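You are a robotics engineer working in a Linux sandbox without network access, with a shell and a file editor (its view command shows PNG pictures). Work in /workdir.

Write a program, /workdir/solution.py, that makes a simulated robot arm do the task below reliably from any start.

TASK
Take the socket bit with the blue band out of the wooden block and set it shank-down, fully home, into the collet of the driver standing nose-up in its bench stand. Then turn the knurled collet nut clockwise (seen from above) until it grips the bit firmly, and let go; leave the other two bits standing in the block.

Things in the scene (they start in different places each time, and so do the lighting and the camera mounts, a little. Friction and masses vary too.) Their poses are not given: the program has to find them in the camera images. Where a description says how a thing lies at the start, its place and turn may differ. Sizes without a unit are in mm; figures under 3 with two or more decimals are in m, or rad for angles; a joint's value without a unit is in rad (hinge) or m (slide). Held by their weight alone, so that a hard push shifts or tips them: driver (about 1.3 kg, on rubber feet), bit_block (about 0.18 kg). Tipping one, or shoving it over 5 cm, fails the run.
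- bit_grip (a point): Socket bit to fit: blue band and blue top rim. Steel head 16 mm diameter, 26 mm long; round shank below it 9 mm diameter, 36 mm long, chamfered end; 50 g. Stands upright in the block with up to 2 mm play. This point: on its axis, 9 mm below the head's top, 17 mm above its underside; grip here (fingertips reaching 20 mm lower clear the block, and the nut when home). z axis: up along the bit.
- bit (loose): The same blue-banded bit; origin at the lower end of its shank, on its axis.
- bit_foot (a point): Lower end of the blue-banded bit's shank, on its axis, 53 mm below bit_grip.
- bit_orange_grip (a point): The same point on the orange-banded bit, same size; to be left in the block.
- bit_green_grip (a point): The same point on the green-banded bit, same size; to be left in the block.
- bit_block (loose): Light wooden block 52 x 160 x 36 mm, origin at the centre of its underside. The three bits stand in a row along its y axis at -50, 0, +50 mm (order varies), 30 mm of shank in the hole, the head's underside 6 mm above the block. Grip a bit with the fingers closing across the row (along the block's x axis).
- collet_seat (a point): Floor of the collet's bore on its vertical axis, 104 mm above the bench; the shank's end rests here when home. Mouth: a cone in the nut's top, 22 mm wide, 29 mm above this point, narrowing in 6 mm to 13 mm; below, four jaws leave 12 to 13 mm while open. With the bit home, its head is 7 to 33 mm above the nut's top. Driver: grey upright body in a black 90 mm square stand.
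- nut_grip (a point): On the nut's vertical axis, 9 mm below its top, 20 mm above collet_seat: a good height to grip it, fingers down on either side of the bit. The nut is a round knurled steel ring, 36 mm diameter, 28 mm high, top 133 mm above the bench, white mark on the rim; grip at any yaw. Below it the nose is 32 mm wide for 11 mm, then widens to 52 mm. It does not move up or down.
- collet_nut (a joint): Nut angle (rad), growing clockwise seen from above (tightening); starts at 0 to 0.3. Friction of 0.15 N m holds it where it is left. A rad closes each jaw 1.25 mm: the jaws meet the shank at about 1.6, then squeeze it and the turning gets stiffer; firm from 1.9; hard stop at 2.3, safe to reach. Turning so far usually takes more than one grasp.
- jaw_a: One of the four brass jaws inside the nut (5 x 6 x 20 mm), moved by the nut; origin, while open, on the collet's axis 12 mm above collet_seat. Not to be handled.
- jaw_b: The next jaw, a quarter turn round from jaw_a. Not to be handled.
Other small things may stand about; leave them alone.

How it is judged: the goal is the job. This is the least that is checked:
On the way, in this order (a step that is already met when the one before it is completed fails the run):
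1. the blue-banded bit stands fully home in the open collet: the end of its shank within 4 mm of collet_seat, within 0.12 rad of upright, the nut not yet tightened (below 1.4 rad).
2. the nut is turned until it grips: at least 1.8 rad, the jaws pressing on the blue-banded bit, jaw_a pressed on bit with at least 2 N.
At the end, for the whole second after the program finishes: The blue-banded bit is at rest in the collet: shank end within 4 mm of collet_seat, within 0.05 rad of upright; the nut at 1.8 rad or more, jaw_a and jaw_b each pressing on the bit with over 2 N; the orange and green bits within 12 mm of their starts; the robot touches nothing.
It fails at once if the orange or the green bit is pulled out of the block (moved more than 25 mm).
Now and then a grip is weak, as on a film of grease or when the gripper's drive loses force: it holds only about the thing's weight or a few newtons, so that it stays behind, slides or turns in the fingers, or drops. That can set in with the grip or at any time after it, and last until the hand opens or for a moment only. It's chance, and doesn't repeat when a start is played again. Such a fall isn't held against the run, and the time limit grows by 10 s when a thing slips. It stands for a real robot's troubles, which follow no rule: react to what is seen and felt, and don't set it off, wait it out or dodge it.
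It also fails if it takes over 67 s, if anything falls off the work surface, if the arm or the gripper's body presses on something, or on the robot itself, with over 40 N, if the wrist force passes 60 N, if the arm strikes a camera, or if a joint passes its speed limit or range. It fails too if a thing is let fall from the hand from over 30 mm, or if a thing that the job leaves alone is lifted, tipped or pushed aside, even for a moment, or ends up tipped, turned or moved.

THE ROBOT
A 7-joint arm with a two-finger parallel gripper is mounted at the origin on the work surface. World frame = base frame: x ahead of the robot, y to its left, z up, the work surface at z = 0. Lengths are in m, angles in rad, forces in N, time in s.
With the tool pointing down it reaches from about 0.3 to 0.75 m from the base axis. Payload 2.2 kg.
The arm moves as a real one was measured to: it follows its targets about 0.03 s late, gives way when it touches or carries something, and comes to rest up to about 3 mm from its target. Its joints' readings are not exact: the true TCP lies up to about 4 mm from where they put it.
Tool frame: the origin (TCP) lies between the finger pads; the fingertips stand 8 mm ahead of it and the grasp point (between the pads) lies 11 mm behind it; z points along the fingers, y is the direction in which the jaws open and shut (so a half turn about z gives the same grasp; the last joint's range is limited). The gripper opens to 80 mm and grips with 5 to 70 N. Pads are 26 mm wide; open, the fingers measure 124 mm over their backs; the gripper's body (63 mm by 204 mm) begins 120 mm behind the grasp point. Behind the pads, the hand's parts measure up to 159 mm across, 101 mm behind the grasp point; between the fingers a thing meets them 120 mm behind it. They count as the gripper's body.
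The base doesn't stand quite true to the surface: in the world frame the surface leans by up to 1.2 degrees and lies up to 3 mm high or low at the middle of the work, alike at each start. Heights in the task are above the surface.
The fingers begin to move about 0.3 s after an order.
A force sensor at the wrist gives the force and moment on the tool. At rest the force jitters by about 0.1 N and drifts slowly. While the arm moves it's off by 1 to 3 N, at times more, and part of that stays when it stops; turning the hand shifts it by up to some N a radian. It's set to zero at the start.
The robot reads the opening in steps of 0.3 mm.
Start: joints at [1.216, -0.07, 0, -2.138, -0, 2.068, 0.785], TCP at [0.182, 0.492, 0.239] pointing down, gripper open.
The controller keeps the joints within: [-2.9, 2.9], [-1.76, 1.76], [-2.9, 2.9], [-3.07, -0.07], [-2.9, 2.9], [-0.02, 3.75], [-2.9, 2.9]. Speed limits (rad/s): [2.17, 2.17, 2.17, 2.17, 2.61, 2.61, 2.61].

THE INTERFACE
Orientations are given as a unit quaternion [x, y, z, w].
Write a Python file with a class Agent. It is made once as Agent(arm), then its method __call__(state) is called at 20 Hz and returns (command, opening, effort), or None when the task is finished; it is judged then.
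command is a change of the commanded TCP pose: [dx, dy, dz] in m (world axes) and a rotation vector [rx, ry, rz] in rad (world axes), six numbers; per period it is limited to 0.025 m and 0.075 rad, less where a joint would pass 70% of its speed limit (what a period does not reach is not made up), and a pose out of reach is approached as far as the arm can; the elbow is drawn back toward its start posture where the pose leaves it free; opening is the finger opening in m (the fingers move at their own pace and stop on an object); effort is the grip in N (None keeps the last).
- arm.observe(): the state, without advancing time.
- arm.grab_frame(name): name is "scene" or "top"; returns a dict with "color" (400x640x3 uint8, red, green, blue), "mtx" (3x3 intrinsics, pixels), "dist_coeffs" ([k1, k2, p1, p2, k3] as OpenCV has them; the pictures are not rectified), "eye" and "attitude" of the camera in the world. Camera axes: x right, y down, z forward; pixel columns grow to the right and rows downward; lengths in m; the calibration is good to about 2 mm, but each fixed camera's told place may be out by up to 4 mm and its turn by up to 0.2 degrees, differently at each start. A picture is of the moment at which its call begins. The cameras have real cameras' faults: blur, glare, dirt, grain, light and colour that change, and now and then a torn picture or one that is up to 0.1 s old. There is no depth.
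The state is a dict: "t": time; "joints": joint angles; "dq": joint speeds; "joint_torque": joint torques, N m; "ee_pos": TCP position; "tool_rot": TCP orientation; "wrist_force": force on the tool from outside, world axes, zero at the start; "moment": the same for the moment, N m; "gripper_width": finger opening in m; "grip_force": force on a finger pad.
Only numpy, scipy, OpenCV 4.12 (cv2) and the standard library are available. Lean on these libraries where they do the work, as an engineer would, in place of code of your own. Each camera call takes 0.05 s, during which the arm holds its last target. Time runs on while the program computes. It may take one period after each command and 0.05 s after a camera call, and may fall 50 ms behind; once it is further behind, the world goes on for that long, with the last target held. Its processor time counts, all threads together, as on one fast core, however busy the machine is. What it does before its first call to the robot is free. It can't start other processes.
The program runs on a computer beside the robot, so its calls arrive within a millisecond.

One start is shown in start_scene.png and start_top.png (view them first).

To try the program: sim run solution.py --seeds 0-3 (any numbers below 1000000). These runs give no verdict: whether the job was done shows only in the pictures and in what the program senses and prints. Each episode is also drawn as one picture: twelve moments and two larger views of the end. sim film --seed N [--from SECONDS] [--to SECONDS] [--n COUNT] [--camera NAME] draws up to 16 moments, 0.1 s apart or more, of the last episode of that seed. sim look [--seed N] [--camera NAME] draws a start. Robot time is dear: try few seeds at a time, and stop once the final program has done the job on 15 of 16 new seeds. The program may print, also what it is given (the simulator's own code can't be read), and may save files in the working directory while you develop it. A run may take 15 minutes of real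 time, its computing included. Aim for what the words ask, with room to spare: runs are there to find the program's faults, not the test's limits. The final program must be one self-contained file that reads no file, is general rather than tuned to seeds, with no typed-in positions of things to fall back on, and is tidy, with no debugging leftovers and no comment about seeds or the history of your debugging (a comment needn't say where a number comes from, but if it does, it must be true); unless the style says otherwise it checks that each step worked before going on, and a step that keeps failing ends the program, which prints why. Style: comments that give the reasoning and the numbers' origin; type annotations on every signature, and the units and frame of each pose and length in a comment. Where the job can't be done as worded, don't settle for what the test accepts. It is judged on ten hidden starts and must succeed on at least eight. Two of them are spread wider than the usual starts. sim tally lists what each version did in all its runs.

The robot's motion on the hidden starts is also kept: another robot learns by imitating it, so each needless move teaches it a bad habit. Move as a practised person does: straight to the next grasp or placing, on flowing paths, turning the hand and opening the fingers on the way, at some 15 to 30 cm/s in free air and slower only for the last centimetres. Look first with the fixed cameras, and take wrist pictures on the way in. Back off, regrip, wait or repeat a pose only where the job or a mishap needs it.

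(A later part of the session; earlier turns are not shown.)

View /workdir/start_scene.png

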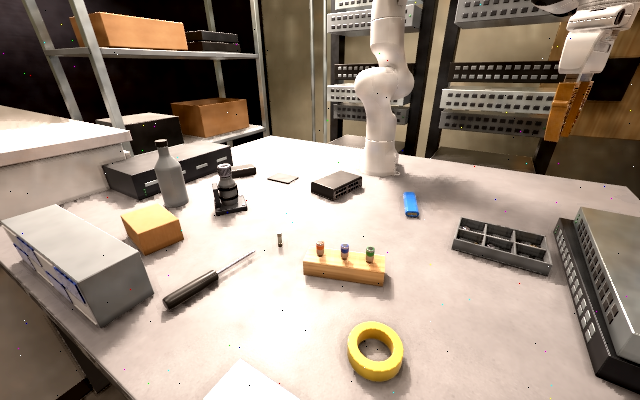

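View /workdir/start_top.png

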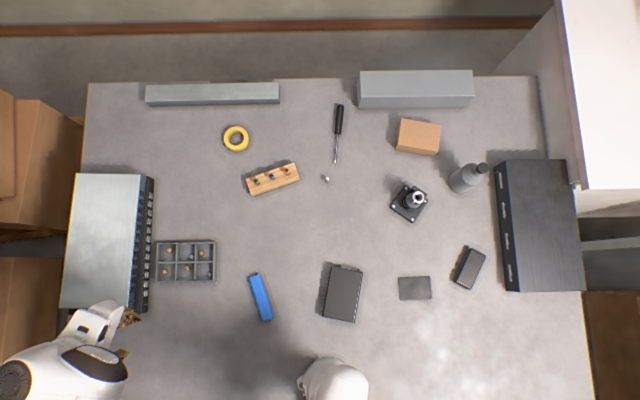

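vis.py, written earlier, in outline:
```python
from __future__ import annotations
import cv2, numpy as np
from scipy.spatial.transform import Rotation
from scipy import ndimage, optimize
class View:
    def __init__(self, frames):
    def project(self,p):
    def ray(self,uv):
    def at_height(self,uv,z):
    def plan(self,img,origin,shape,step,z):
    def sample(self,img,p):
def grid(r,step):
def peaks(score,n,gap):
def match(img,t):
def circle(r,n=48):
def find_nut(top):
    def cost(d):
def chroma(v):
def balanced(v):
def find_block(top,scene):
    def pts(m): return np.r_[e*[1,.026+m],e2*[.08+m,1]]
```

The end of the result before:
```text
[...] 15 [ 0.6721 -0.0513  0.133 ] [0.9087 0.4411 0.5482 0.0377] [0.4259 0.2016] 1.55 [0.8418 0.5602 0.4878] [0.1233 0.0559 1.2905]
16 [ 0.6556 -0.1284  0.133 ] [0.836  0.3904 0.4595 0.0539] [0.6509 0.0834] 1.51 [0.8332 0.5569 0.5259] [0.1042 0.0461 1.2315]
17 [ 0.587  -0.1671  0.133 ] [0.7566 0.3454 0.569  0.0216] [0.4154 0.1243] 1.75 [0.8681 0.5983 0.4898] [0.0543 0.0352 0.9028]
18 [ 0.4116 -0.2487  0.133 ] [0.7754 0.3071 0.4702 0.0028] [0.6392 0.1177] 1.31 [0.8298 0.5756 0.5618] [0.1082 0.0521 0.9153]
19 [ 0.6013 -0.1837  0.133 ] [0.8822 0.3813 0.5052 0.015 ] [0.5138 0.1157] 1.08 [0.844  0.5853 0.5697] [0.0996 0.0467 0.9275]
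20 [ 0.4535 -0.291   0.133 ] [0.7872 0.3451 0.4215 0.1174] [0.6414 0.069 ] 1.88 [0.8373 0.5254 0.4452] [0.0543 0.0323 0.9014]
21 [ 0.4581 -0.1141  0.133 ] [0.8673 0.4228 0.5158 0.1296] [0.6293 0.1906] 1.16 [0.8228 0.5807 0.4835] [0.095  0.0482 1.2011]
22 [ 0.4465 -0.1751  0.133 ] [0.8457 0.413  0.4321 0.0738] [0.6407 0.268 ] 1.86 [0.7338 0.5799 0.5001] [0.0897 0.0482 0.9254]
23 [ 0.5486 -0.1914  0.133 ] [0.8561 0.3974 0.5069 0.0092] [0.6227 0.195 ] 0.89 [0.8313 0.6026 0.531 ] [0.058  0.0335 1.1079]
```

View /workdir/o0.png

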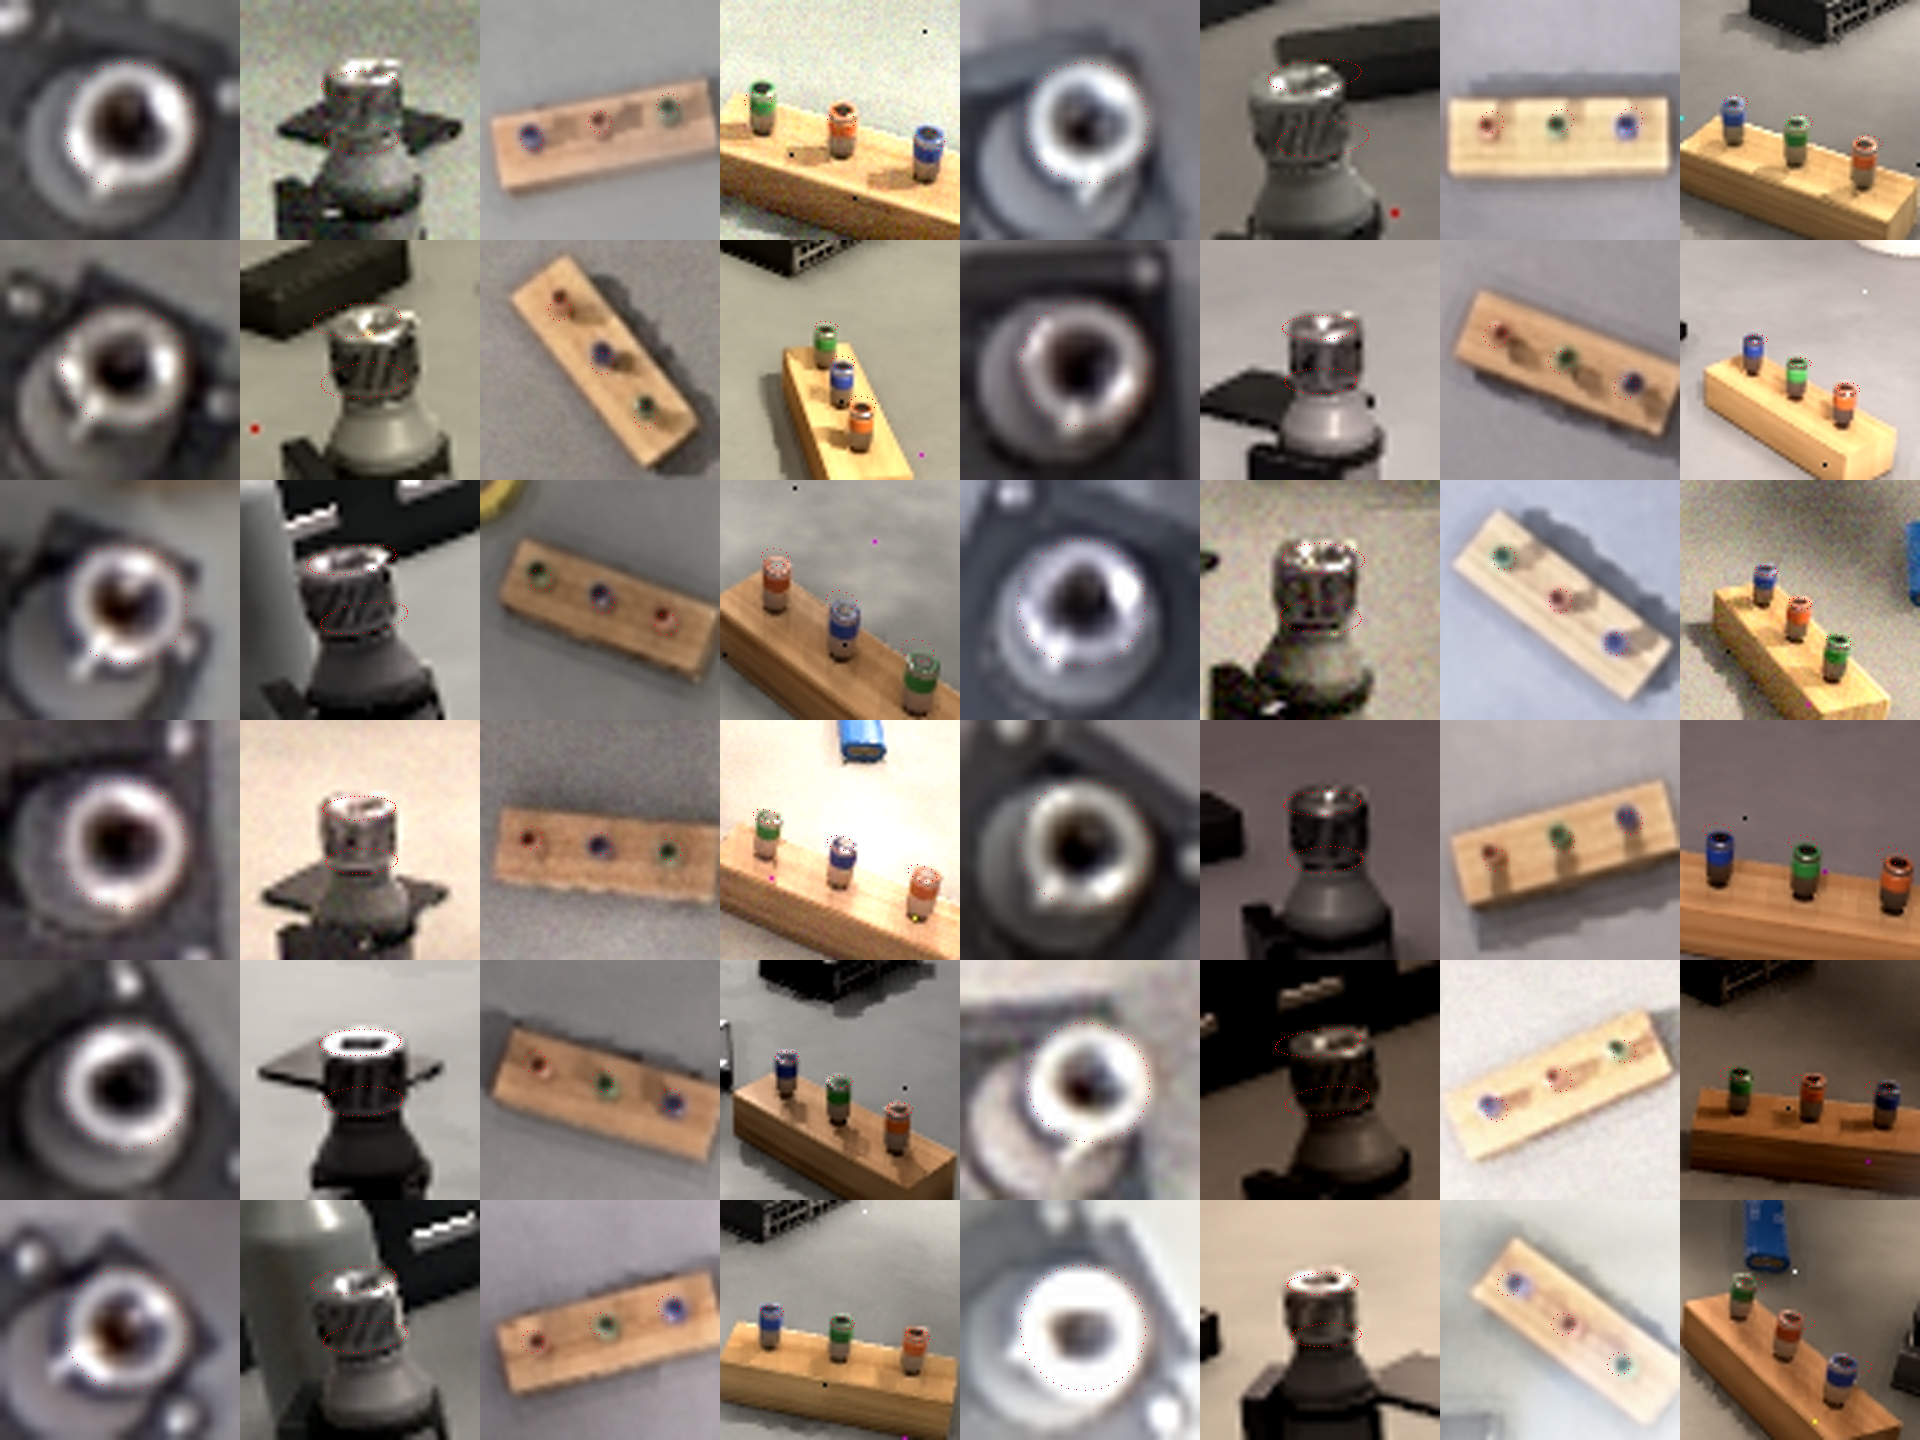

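```bash
cd /workdir; cat >> vis.py <<'E'

PROFILE=[(.133,.018),(.105,.018)]
def outline(view,nut):
    """points and in-plane normals of the driver outline"""
    to=view.eye-nut;to[2]=0;to/=np.linalg.norm(to);side=np.array([-to[1],to[0],0]);up=np.array([0,0,1.])
    curves=[]
    for s in (-1,1):
        for (d0,r0),(d1,r1),n in (((.002,.018),(.026,.018),12),((.041,.0175),(.055,.025),7),((.062,.027),(.095,.027),10)):
            t=np.linspace(0,1,n)[:,None]
            curves.append(nut-up*(d0+(d1-d0)*t)+s*side*(r0+(r1-r0)*t))
    a=np.linspace(-1.2,1.2,12)[:,None]
    for dz,s in ((0,-1),(0.001,1),(.028,1)):
        curves.append(nut-up*dz+.0175*(s*to*np.cos(a)+side*np.sin(a)))
    out=[]
    for c in curves:
        uv=view.project(c);t=np.gradient(uv,axis=0);t/=np.linalg.norm(t,axis=1,keepdims=True)
        out.append((uv,t[:,::-1]*[1,-1]))
    return out
def nut_pixel(view,nut):
    g=np.sqrt(view.image.mean(2)+4);g=cv2.GaussianBlur(g,(0,0),.6)
    gx,gy=cv2.Sobel(g,-1,1,0,ksize=1),cv2.Sobel(g,-1,0,1,ksize=1)
    U,V=grid(5,.25);sc=0
    for uv,n in outline(view,nut):
        co=[V[...,None]+uv[:,1],U[...,None]+uv[:,0]]
        e=ndimage.map_coordinates(gx,co,order=1)*n[:,0]+ndimage.map_coordinates(gy,co,order=1)*n[:,1]
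        sc=sc+np.sqrt(np.abs(e)+.2).sum(-1)
    i=np.unravel_index(sc.argmax(),sc.shape)
    return view.project(nut)+[U[i],V[i]]
def blueness(v):
    L=np.log(cv2.GaussianBlur(balanced(v),(0,0),.6)+.1)
    return L[...,2]-np.maximum(L[...,0],L[...,1])
def blob(view,m,p,r):
    uv=view.project(p);rad=r*view.mtx[0,0]/np.linalg.norm(p-view.eye)
    U,V=np.meshgrid(np.arange(640),np.arange(400));w=np.hypot(U-uv[0],V-uv[1])<rad
    vals=m[w];hi=np.sort(vals)[-6:].mean();lo=np.median(vals)
    wt=np.clip((vals-lo)/(hi-lo)-.35,0,.45)
    return np.array([U[w]@wt,V[w]@wt])/wt.sum(),hi
def tri(obs):
    A=0;b=0
    for v,uv in obs:
        d=v.ray(uv);P=np.eye(3)-np.outer(d,d);A=A+P;b=b+P@v.eye
    p=np.linalg.solve(A,b)
    n=np.cross(obs[0][0].ray(obs[0][1]),obs[1][0].ray(obs[1][1]));n/=np.linalg.norm(n)
    return p,(obs[0][0].eye-obs[1][0].eye)@n
E
cat > t2.py <<'E'
from vis import *
import pickle,time
np.set_printoptions(precision=1,suppress=True,linewidth=200)
ims=[];R=[]
for s in range(24):
    d=pickle.load(open(f'data/s{s}.pkl','rb'));t=time.process_time()
    top,sc=View(d['top'][:3]),View(d['scene'][:3]);t1=time.process_time()
    nut,res=find_nut(top);xy,a,pk=find_block(top,sc)
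    uv=nut_pixel(sc,nut);p,gap=tri([(top,top.project(nut)),(sc,uv)])
    bits=np.array([np.r_[xy+k*.05*np.array([np.cos(a),np.sin(a)]),.062] for k in(-1,0,1)])
    mt,ms=blueness(top),blueness(sc)
    bt=[blob(top,mt,b,.016) for b in bits];bs=[blob(sc,ms,b,.017) for b in bits]
    k=np.argmax([x[1]+y[1] for x,y in zip(bt,bs)])
    q,g2=tri([(top,bt[k][0]),(sc,bs[k][0])])
    print(s,p*1e3,round(gap*1e3,1),'|',q*1e3,round(g2*1e3,1),(top.at_height(bt[k][0],.064)-bits[k])[:2]*1e3,np.array([x[1] for x in bt])*100,np.array([x[1] for x in bs])*100)
    R.append((p,q))
    row=[]
    for v,c,h,P in ((sc,uv+[0,12],24,[o[0]+uv-sc.project(nut) for o in outline(sc,nut)]),(top,bt[k][0],8,[[bt[k][0]]]),(sc,bs[k][0],12,[[bs[k][0]]])):
        u=np.round(c).astype(int);k_=210/(2*h)
        im=cv2.resize(np.clip(255*(v.image[u[1]-h:u[1]+h,u[0]-h:u[0]+h,::-1]/255)**.7,0,255).astype(np.uint8),(210,210),interpolation=cv2.INTER_CUBIC)
        for p in P:
            for q in (np.array(p)-u+h+.5)*k_-.5: cv2.circle(im,tuple(np.round(q).astype(int)),1,(0,0,255),-1)
        row.append(im)
    ims.append(np.hstack(row))
cv2.imwrite(f'o0.png',np.vstack([np.hstack(ims[i:i+3]) for i in range(0,24,3)]))
R=np.array(R)
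for j,z in((0,.133),(1,.062)):
    P=R[:,j];A=np.c_[P[:,:2]-[.55,0],np.ones(24)];c=np.linalg.lstsq(A,P[:,2]-z,rcond=None)[0];print(c*1e3,(A@c-P[:,2]+z).std()*1e3)
A=np.c_[(R[:,0]-R[:,1])[:,:2],np.ones(24)];y=(R[:,0]-R[:,1])[:,2]-.071;c=np.linalg.lstsq(A,y,rcond=None)[0];print(c*1e3,(A@c-y).std()*1e3)
E
python3 t2.py
```

View /workdir/o0.png

```text
0 [ 453.4 -124.4  139.9] -1.3 | [663.4 212.7  64.6] 0.4 [2.4 1.1] [-13.2 -32.6  14. ] [ 1.   1.  59.7]
1 [ 605.3 -167.3  128.9] 6.2 | [570.8  34.2  54. ] 7.4 [-5.7  3.8] [ 26.3 -22.5 -28.4] [52.5  0.8  0.8]
2 [ 598.1 -119.2  130. ] -6.0 | [558.5 139.4  58.2] -2.5 [6.8 0.7] [-21.8  13.7 -40.6] [ 0.9 64.  -2.6]
3 [ 425.  -124.2  133.2] -2.9 | [461.8  33.8  57.9] -2.5 [ 3.7 -4.4] [  1.8 -30.  -44.1] [56.5  0.4  0.3]
4 [ 647.4 -279.2  131.5] 3.3 | [659.3 250.9  54.9] -0.8 [6.  2.6] [-47.6   0.1 -27.2] [-0.8 50.8 -0.7]
5 [457.9 -16.6 133.4] 2.7 | [448.2 121.5  59.4] 1.5 [0.6 1.5] [ 25.3 -33.8 -17.7] [60.   1.   1.1]
6 [ 417.1 -150.9  134.5] 0.9 | [534.7 258.7  54.5] 0.4 [-2.8  1.6] [-22.    2.8 -43.6] [ 2.9 46.7  5.9]
7 [ 442.5 -133.5  134.6] -3.3 | [612.5 142.2  57.3] -1.0 [5.7 3.7] [ 10.6 -28.7 -39.7] [82.9  1.8  1.5]
8 [510.2 -78.5 131. ] -1.5 | [561.   58.   54.1] -0.7 [-3.7 -2.7] [ 13.  -23.5 -46.4] [85.7  2.3  2.4]
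9 [ 608.3 -255.6  132.8] -5.7 | [506.5 203.9  61.5] -2.0 [3.  6.9] [-13.2 -19.2  16.3] [  1.5   1.5 105.2]
10 [ 626.4 -309.4  130.2] -1.1 | [536.   97.9  55.9] -2.4 [-2.9 -4.8] [ 27.4 -20.8 -44. ] [57.4  1.5  1.2]
11 [ 431.6 -216.2  132.1] 1.4 | [505.7 316.4  56.3] 1.7 [-0.3 -6.7] [ -0.4 -24.6  12.1] [ 6.6 -3.9 67.7]
12 [511.5  -0.4 131.1] -1.5 | [527.7 143.6  56.6] 0.6 [ 3.9 -4.3] [ 15.3 -47.1 -20. ] [25.2 -0.  -0.6]
13 [596.8  -7.3 134.2] -2.8 | [507.9 293.7  61.7] 0.1 [0.4 0.9] [ -5.1  14.3 -25. ] [ 0.3 55.3 -0.3]
14 [ 660.4 -206.5  128.5] 0.3 | [628.8 189.8  56.3] 3.4 [ 6.8 -0.4] [ 25.6 -17.5 -31.3] [70.   6.1  4.3]
15 [673.  -51.7 130.4] 0.5 | [429.5 145.8  58.4] 3.6 [ 4.  -4.7] [ 25.9 -17.6 -39.1] [76.6  1.1 44. ]
16 [ 656.1 -127.8  125.9] -3.8 | [654.1  33.9  52. ] -4.1 [ 4.5 -1.7] [ 25.8 -44.8 -17.9] [41.   0.6  0.9]
17 [ 590.4 -170.7  130.1] 8.1 | [407.  174.1  56.3] 6.9 [-0.5  2.9] [-40.5 -17.6  22.3] [ 0.   0.6 51.3]
18 [ 410.7 -249.6  120.5] -4.6 | [632.1  68.4  54.8] -0.6 [ 3.9 -1.8] [ 24.8 -20.4 -41.3] [55.9  2.9  2.8]
19 [ 600.6 -183.   135.1] -0.9 | [538.9 154.2  59.7] 0.7 [ 1.  -5.9] [-39.4 -24.2  16.5] [ 2.8  2.4 59.1]
20 [ 452.8 -290.1  133.1] -2.3 | [624.6 114.   54.9] -0.3 [-3.2 -3.2] [-23.  -40.9  21.8] [  0.6   0.5 110.6]
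21 [ 458.  -113.9  137.4] 1.0 | [652.9 229.7  63.6] 3.1 [ 2.9 -5.2] [-12.  -33.2  16.3] [ 0.9  0.6 62.6]
22 [ 445.1 -173.4  131.7] -4.7 | [633.8 316.4  58.1] -2.3 [ 6.3 -2.2] [-20.6 -12.   13.6] [-1.5 -1.9 55. ]
23 [ 546.5 -189.1  132.9] -6.0 | [654.5 231.7  56. ] -5.4 [-0.6 -6.1] [-22.9 -40.2  19.8] [ 0.7  0.2 82.8]
[-10.3   9.6   0.1] 3.4844482169367277
[-5.2 15.2 -7.1] 2.7628646644630854
[-4.1 -1.6  2.8] 2.705966975350239
```

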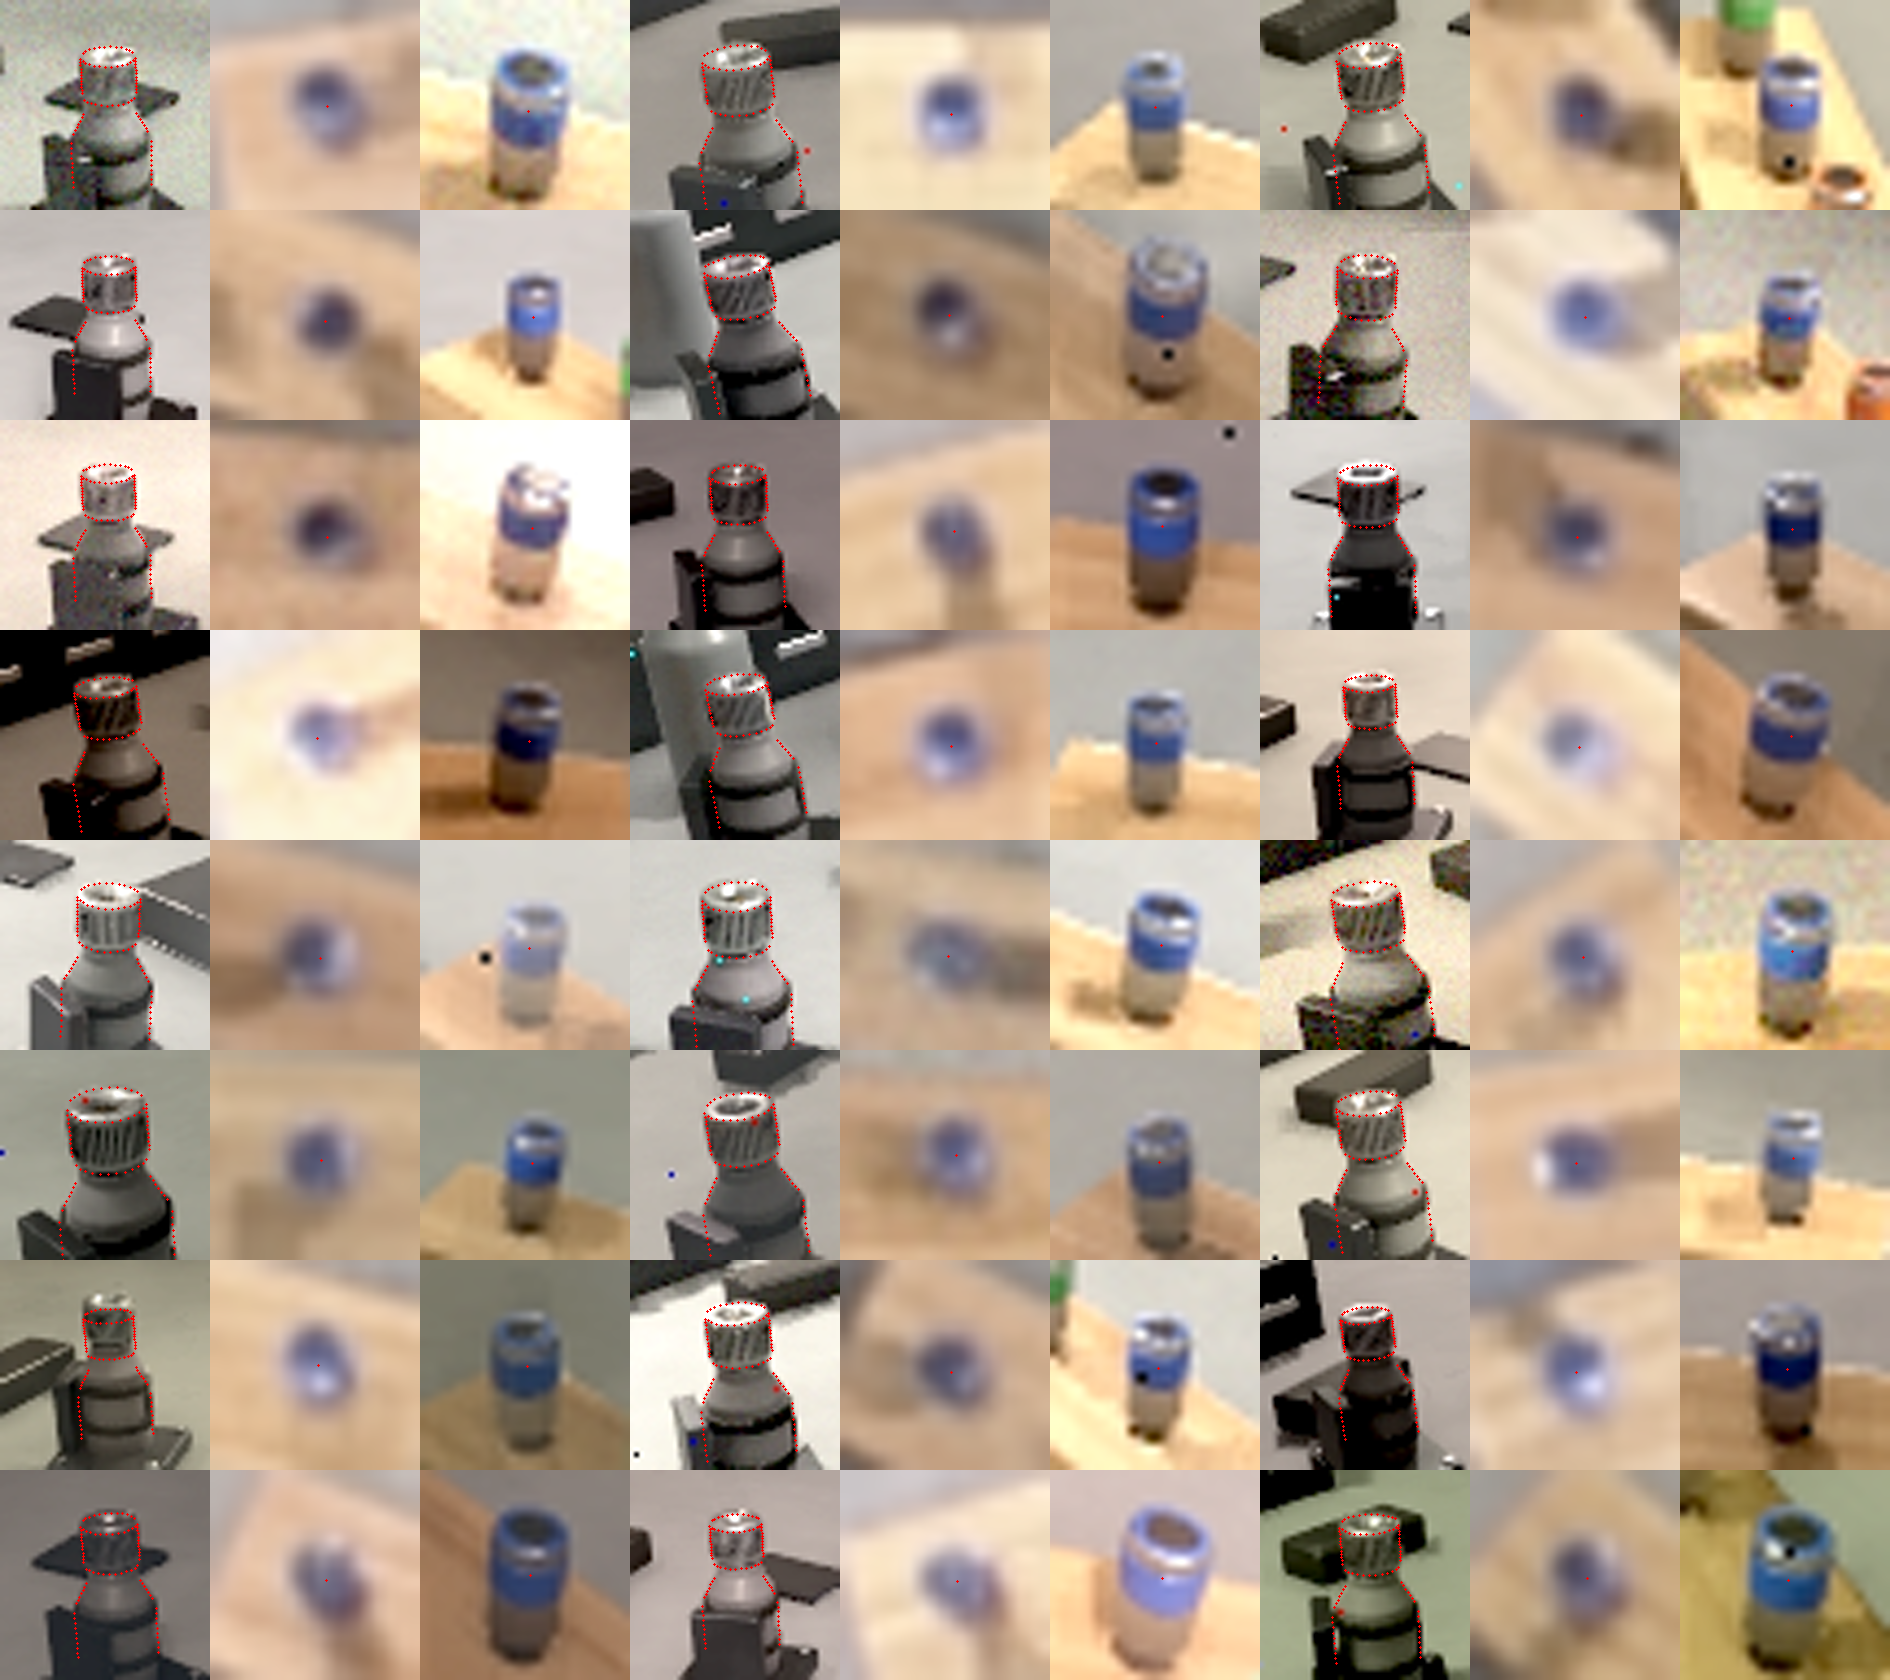

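```bash
cd /workdir; cat >> vis.py <<'E'
def refine_block(top,xy,a):
    L=np.log(balanced(top)+.1)
    wood=np.clip(L[...,0]-L[...,2],0,None)
    c,s=np.cos(a),np.sin(a);Rm=np.array([[c,s],[-s,c]])
    cam=Rm@(top.eye[:2]-xy)
    P=[];N=[];Z=[]
    for ax,half,other,n in ((0,.08,.02,7),(1,.026,.068,15)):
        for sg in(-1,1):
            for t in np.linspace(-other,other,n):
                p=np.zeros(2);p[ax]=sg*half;p[1-ax]=t;nn=np.zeros(2);nn[ax]=sg
                P.append(p);N.append(nn);Z.append(0 if sg*cam[ax]>half else .036)
    P,N,Z=map(np.array,(P,N,Z))
    Q=np.stack([P-.003*N,P+.003*N])
    def cost(d):
        an=a+d[2]*.02;c,s=np.cos(an),np.sin(an)
        q=xy+d[:2]*1e-3+Q@np.array([[c,s],[-s,c]])
        val=top.sample(wood,np.concatenate([q,0*q[...,:1]+Z[:,None]],-1))
        return (val[1]-val[0]).mean()
    d=optimize.minimize(cost,[0,0,0],method='Nelder-Mead',options=dict(initial_simplex=np.r_[[[0,0,0]],2*np.eye(3)],xatol=.05,fatol=1e-4)).x
    return xy+d[:2]*1e-3,a+d[2]*.02
E
cat > t3.py <<'E'
from vis import *
import pickle,time
np.set_printoptions(precision=1,suppress=True,linewidth=200)
ims=[];R=[]
for s in range(24):
    d=pickle.load(open(f'data/s{s}.pkl','rb'));t=time.process_time()
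    top,sc=View(d['top'][:5]),View(d['scene'][:5]);t1=time.process_time()
    xy0,a,pk=find_block(top,sc);xy,a=refine_block(top,xy0,a)
    bits=np.array([np.r_[xy+k*.05*np.array([np.cos(a),np.sin(a)]),.062] for k in(-1,0,1)])
    mt=blueness(top)
    bt=[blob(top,mt,b,.016) for b in bits]
    k=np.argmax([x[1] for x in bt])
    o=(top.at_height(bt[k][0],.065)-bits[k])[:2]*1e3
    u=np.array([np.cos(a),np.sin(a)])
    print(s,(xy-xy0)*1e3,o,np.array([o@u,u[0]*o[1]-u[1]*o[0]]),np.linalg.norm(o).round(1))
    if s<12:
        # upright-rectified scene view
        c=np.r_[xy,.05];to=sc.eye-c;to[2]=0;to/=np.linalg.norm(to);sd=np.array([-to[1],to[0],0])
        X,Zg=np.meshgrid(np.arange(-.08,.08,.00025),np.arange(.035,-.03,-.00025))
        uv=sc.project(c+X[...,None]*sd+Zg[...,None]*[0,0,1]).astype(np.float32)
        ims.append(np.clip(255*(np.clip(cv2.remap(sc.image,uv[...,0],uv[...,1],cv2.INTER_CUBIC),0,255)/255)**.7,0,255)[...,::-1])
cv2.imwrite(f'o0.png',np.vstack([np.hstack(ims[i:i+3]) for i in range(0,12,3)]))
E
python3 t3.py
```

View /workdir/o0.png

```text
0 [2.6 1. ] [-3.6 -0.7] [-0.   3.7] 3.7
1 [-1.7 -0.1] [-2.9  3.9] [3.8 3. ] 4.9
2 [3.2 2.2] [ 3.3 -1.6] [ 1.5 -3.3] 3.6
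3 [1.8 0. ] [ 1.8 -4.3] [-3.4 -3.1] 4.6
4 [7.8 4.6] [-2.2 -2.2] [-2.8  1.3] 3.1
5 [1.4 2. ] [-0.7 -0.8] [-1.1  0.1] 1.1
6 [0.7 0.8] [-3.5 -1.2] [-1.5  3.4] 3.7
7 [7.2 2.6] [-1.2  0.9] [1.2 0.9] 1.5
8 [0.9 0.3] [-5. -3.] [-4.1  4.2] 5.8
9 [4.1 2. ] [-2.   4.2] [4.7 0.2] 4.7
10 [-1.7  0.1] [-2.3 -5.1] [-4.2  3.7] 5.6
11 [-1.  -1.5] [ 1.5 -5.6] [-3.7 -4.4] 5.8
12 [ 2.5 -0.7] [ 0.6 -4.1] [-3.7 -1.7] 4.1
13 [1.3 3. ] [-1.5 -2.5] [-2.8  0.9] 2.9
14 [5.4 3.1] [ 0.5 -4. ] [-3.4  2. ] 4.0
15 [1.1 0.4] [ 2.7 -5. ] [-5.  -2.8] 5.7
16 [ 6.2 -1.2] [-1.5 -2. ] [-2.1  1.4] 2.5
17 [0.3 0.3] [-1.  3.] [3.1 0.5] 3.1
18 [6.5 0.1] [-3.1 -2.4] [-3.1  2.4] 3.9
19 [3.7 4.3] [-0.7 -5.8] [-5.4 -2.1] 5.8
20 [-1.  -0.2] [-1.7 -2.7] [-2.   2.5] 3.2
21 [ 2.7 -4.8] [ 0.4 -0.9] [-0.6 -0.7] 1.0
22 [8.1 2.9] [-2.  -5.2] [-4.3  3.4] 5.5
23 [-1.4 -4.1] [ 0.9 -2.4] [-1.4 -2.2] 2.6
[ WARN:0@26.777] global loadsave.cpp:1063 imwrite_ Unsupported depth image for selected encoder is fallbacked to CV_8U.
```

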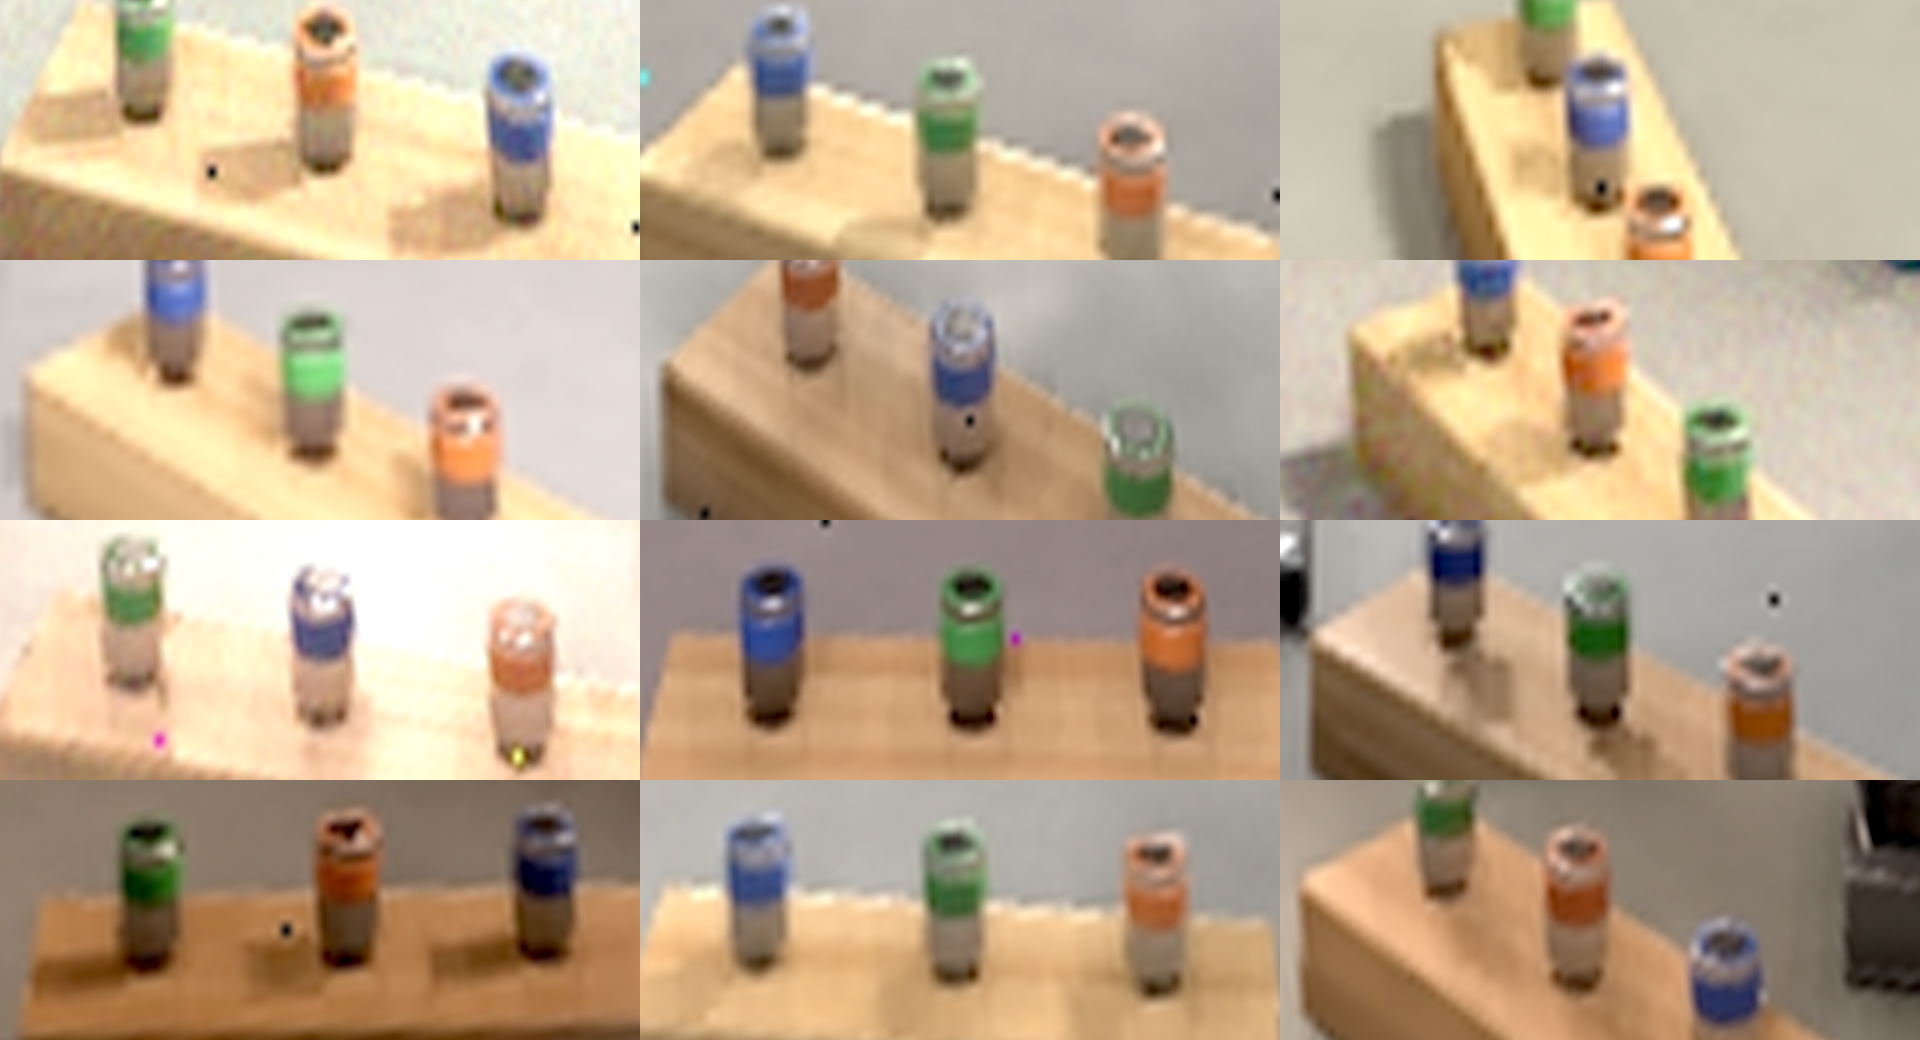

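```bash
cd /workdir; cat > t4.py <<'E'
from vis import *
import pickle,time
np.set_printoptions(precision=2,suppress=True,linewidth=200)
ims=[]
for s in (1,4,8,10,11,19,22,15):
    d=pickle.load(open(f'data/s{s}.pkl','rb'))
    top,sc=View(d['top'][:5]),View(d['scene'][:5])
    xy0,a,pk=find_block(top,sc);xy,a=refine_block(top,xy0,a)
    print(s,np.array([find_nut(View([f]))[0][:2] for f in d['top']]).std(0)*1e3,[round(float(f['color'].mean()),1) for f in d['top']],[round(float(f['color'].mean()),1) for f in d['scene']])
    L=np.log(balanced(top)+.1);wood=np.clip(L[...,0]-L[...,2],-.3,1)
    X,Y=np.meshgrid(np.arange(-.11,.11,.0005),np.arange(-.05,.05,.0005))
    P=np.stack([xy[0]+X*np.cos(a)-Y*np.sin(a),xy[1]+X*np.sin(a)+Y*np.cos(a),0*X+.036],-1)
    uv=top.project(P).astype(np.float32)
    for src in(top.image[...,::-1].copy(),np.dstack([(wood+.3)*200]*3).astype(np.float32)):
        im=np.clip(cv2.remap(src,uv[...,0],uv[...,1],cv2.INTER_CUBIC),0,255).astype(np.uint8)
        cv2.rectangle(im,(60,48),(380,152),(0,0,255),1);ims.append(im)
cv2.imwrite(f'o0.png',np.vstack([np.hstack(ims[i:i+4]) for i in range(0,16,4)]))
E
python3 t4.py
```

View /workdir/o0.png

```text
1 [0.01 0.01] [160.4, 160.5, 160.4, 160.4, 160.4] [116.5, 126.2, 120.3, 121.1, 119.9]
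4 [0.01 0.01] [119.9, 119.1, 119.5, 120.5, 120.9] [107.5, 113.3, 110.1, 110.3, 110.5]
8 [0.02 0.01] [98.9, 99.6, 100.9, 101.0, 99.9] [78.5, 78.5, 75.7, 77.8, 78.5]
10 [0.1  0.01] [142.5, 142.5, 142.5, 142.5, 142.5] [120.2, 121.4, 119.7, 120.2, 120.3]
11 [0.68 0.09] [204.6, 205.0, 201.3, 198.4, 199.8] [83.1, 83.1, 83.1, 83.1, 90.0]
19 [0.03 0.01] [118.5, 118.5, 118.5, 118.5, 118.5] [129.3, 129.7, 129.6, 127.0, 126.5]
22 [0.05 0.07] [127.5, 129.2, 125.6, 121.6, 121.8] [143.1, 145.7, 142.4, 140.3, 142.4]
15 [0.07 0.01] [117.7, 117.7, 117.8, 117.8, 117.8] [84.4, 83.7, 79.2, 84.2, 84.9]
```

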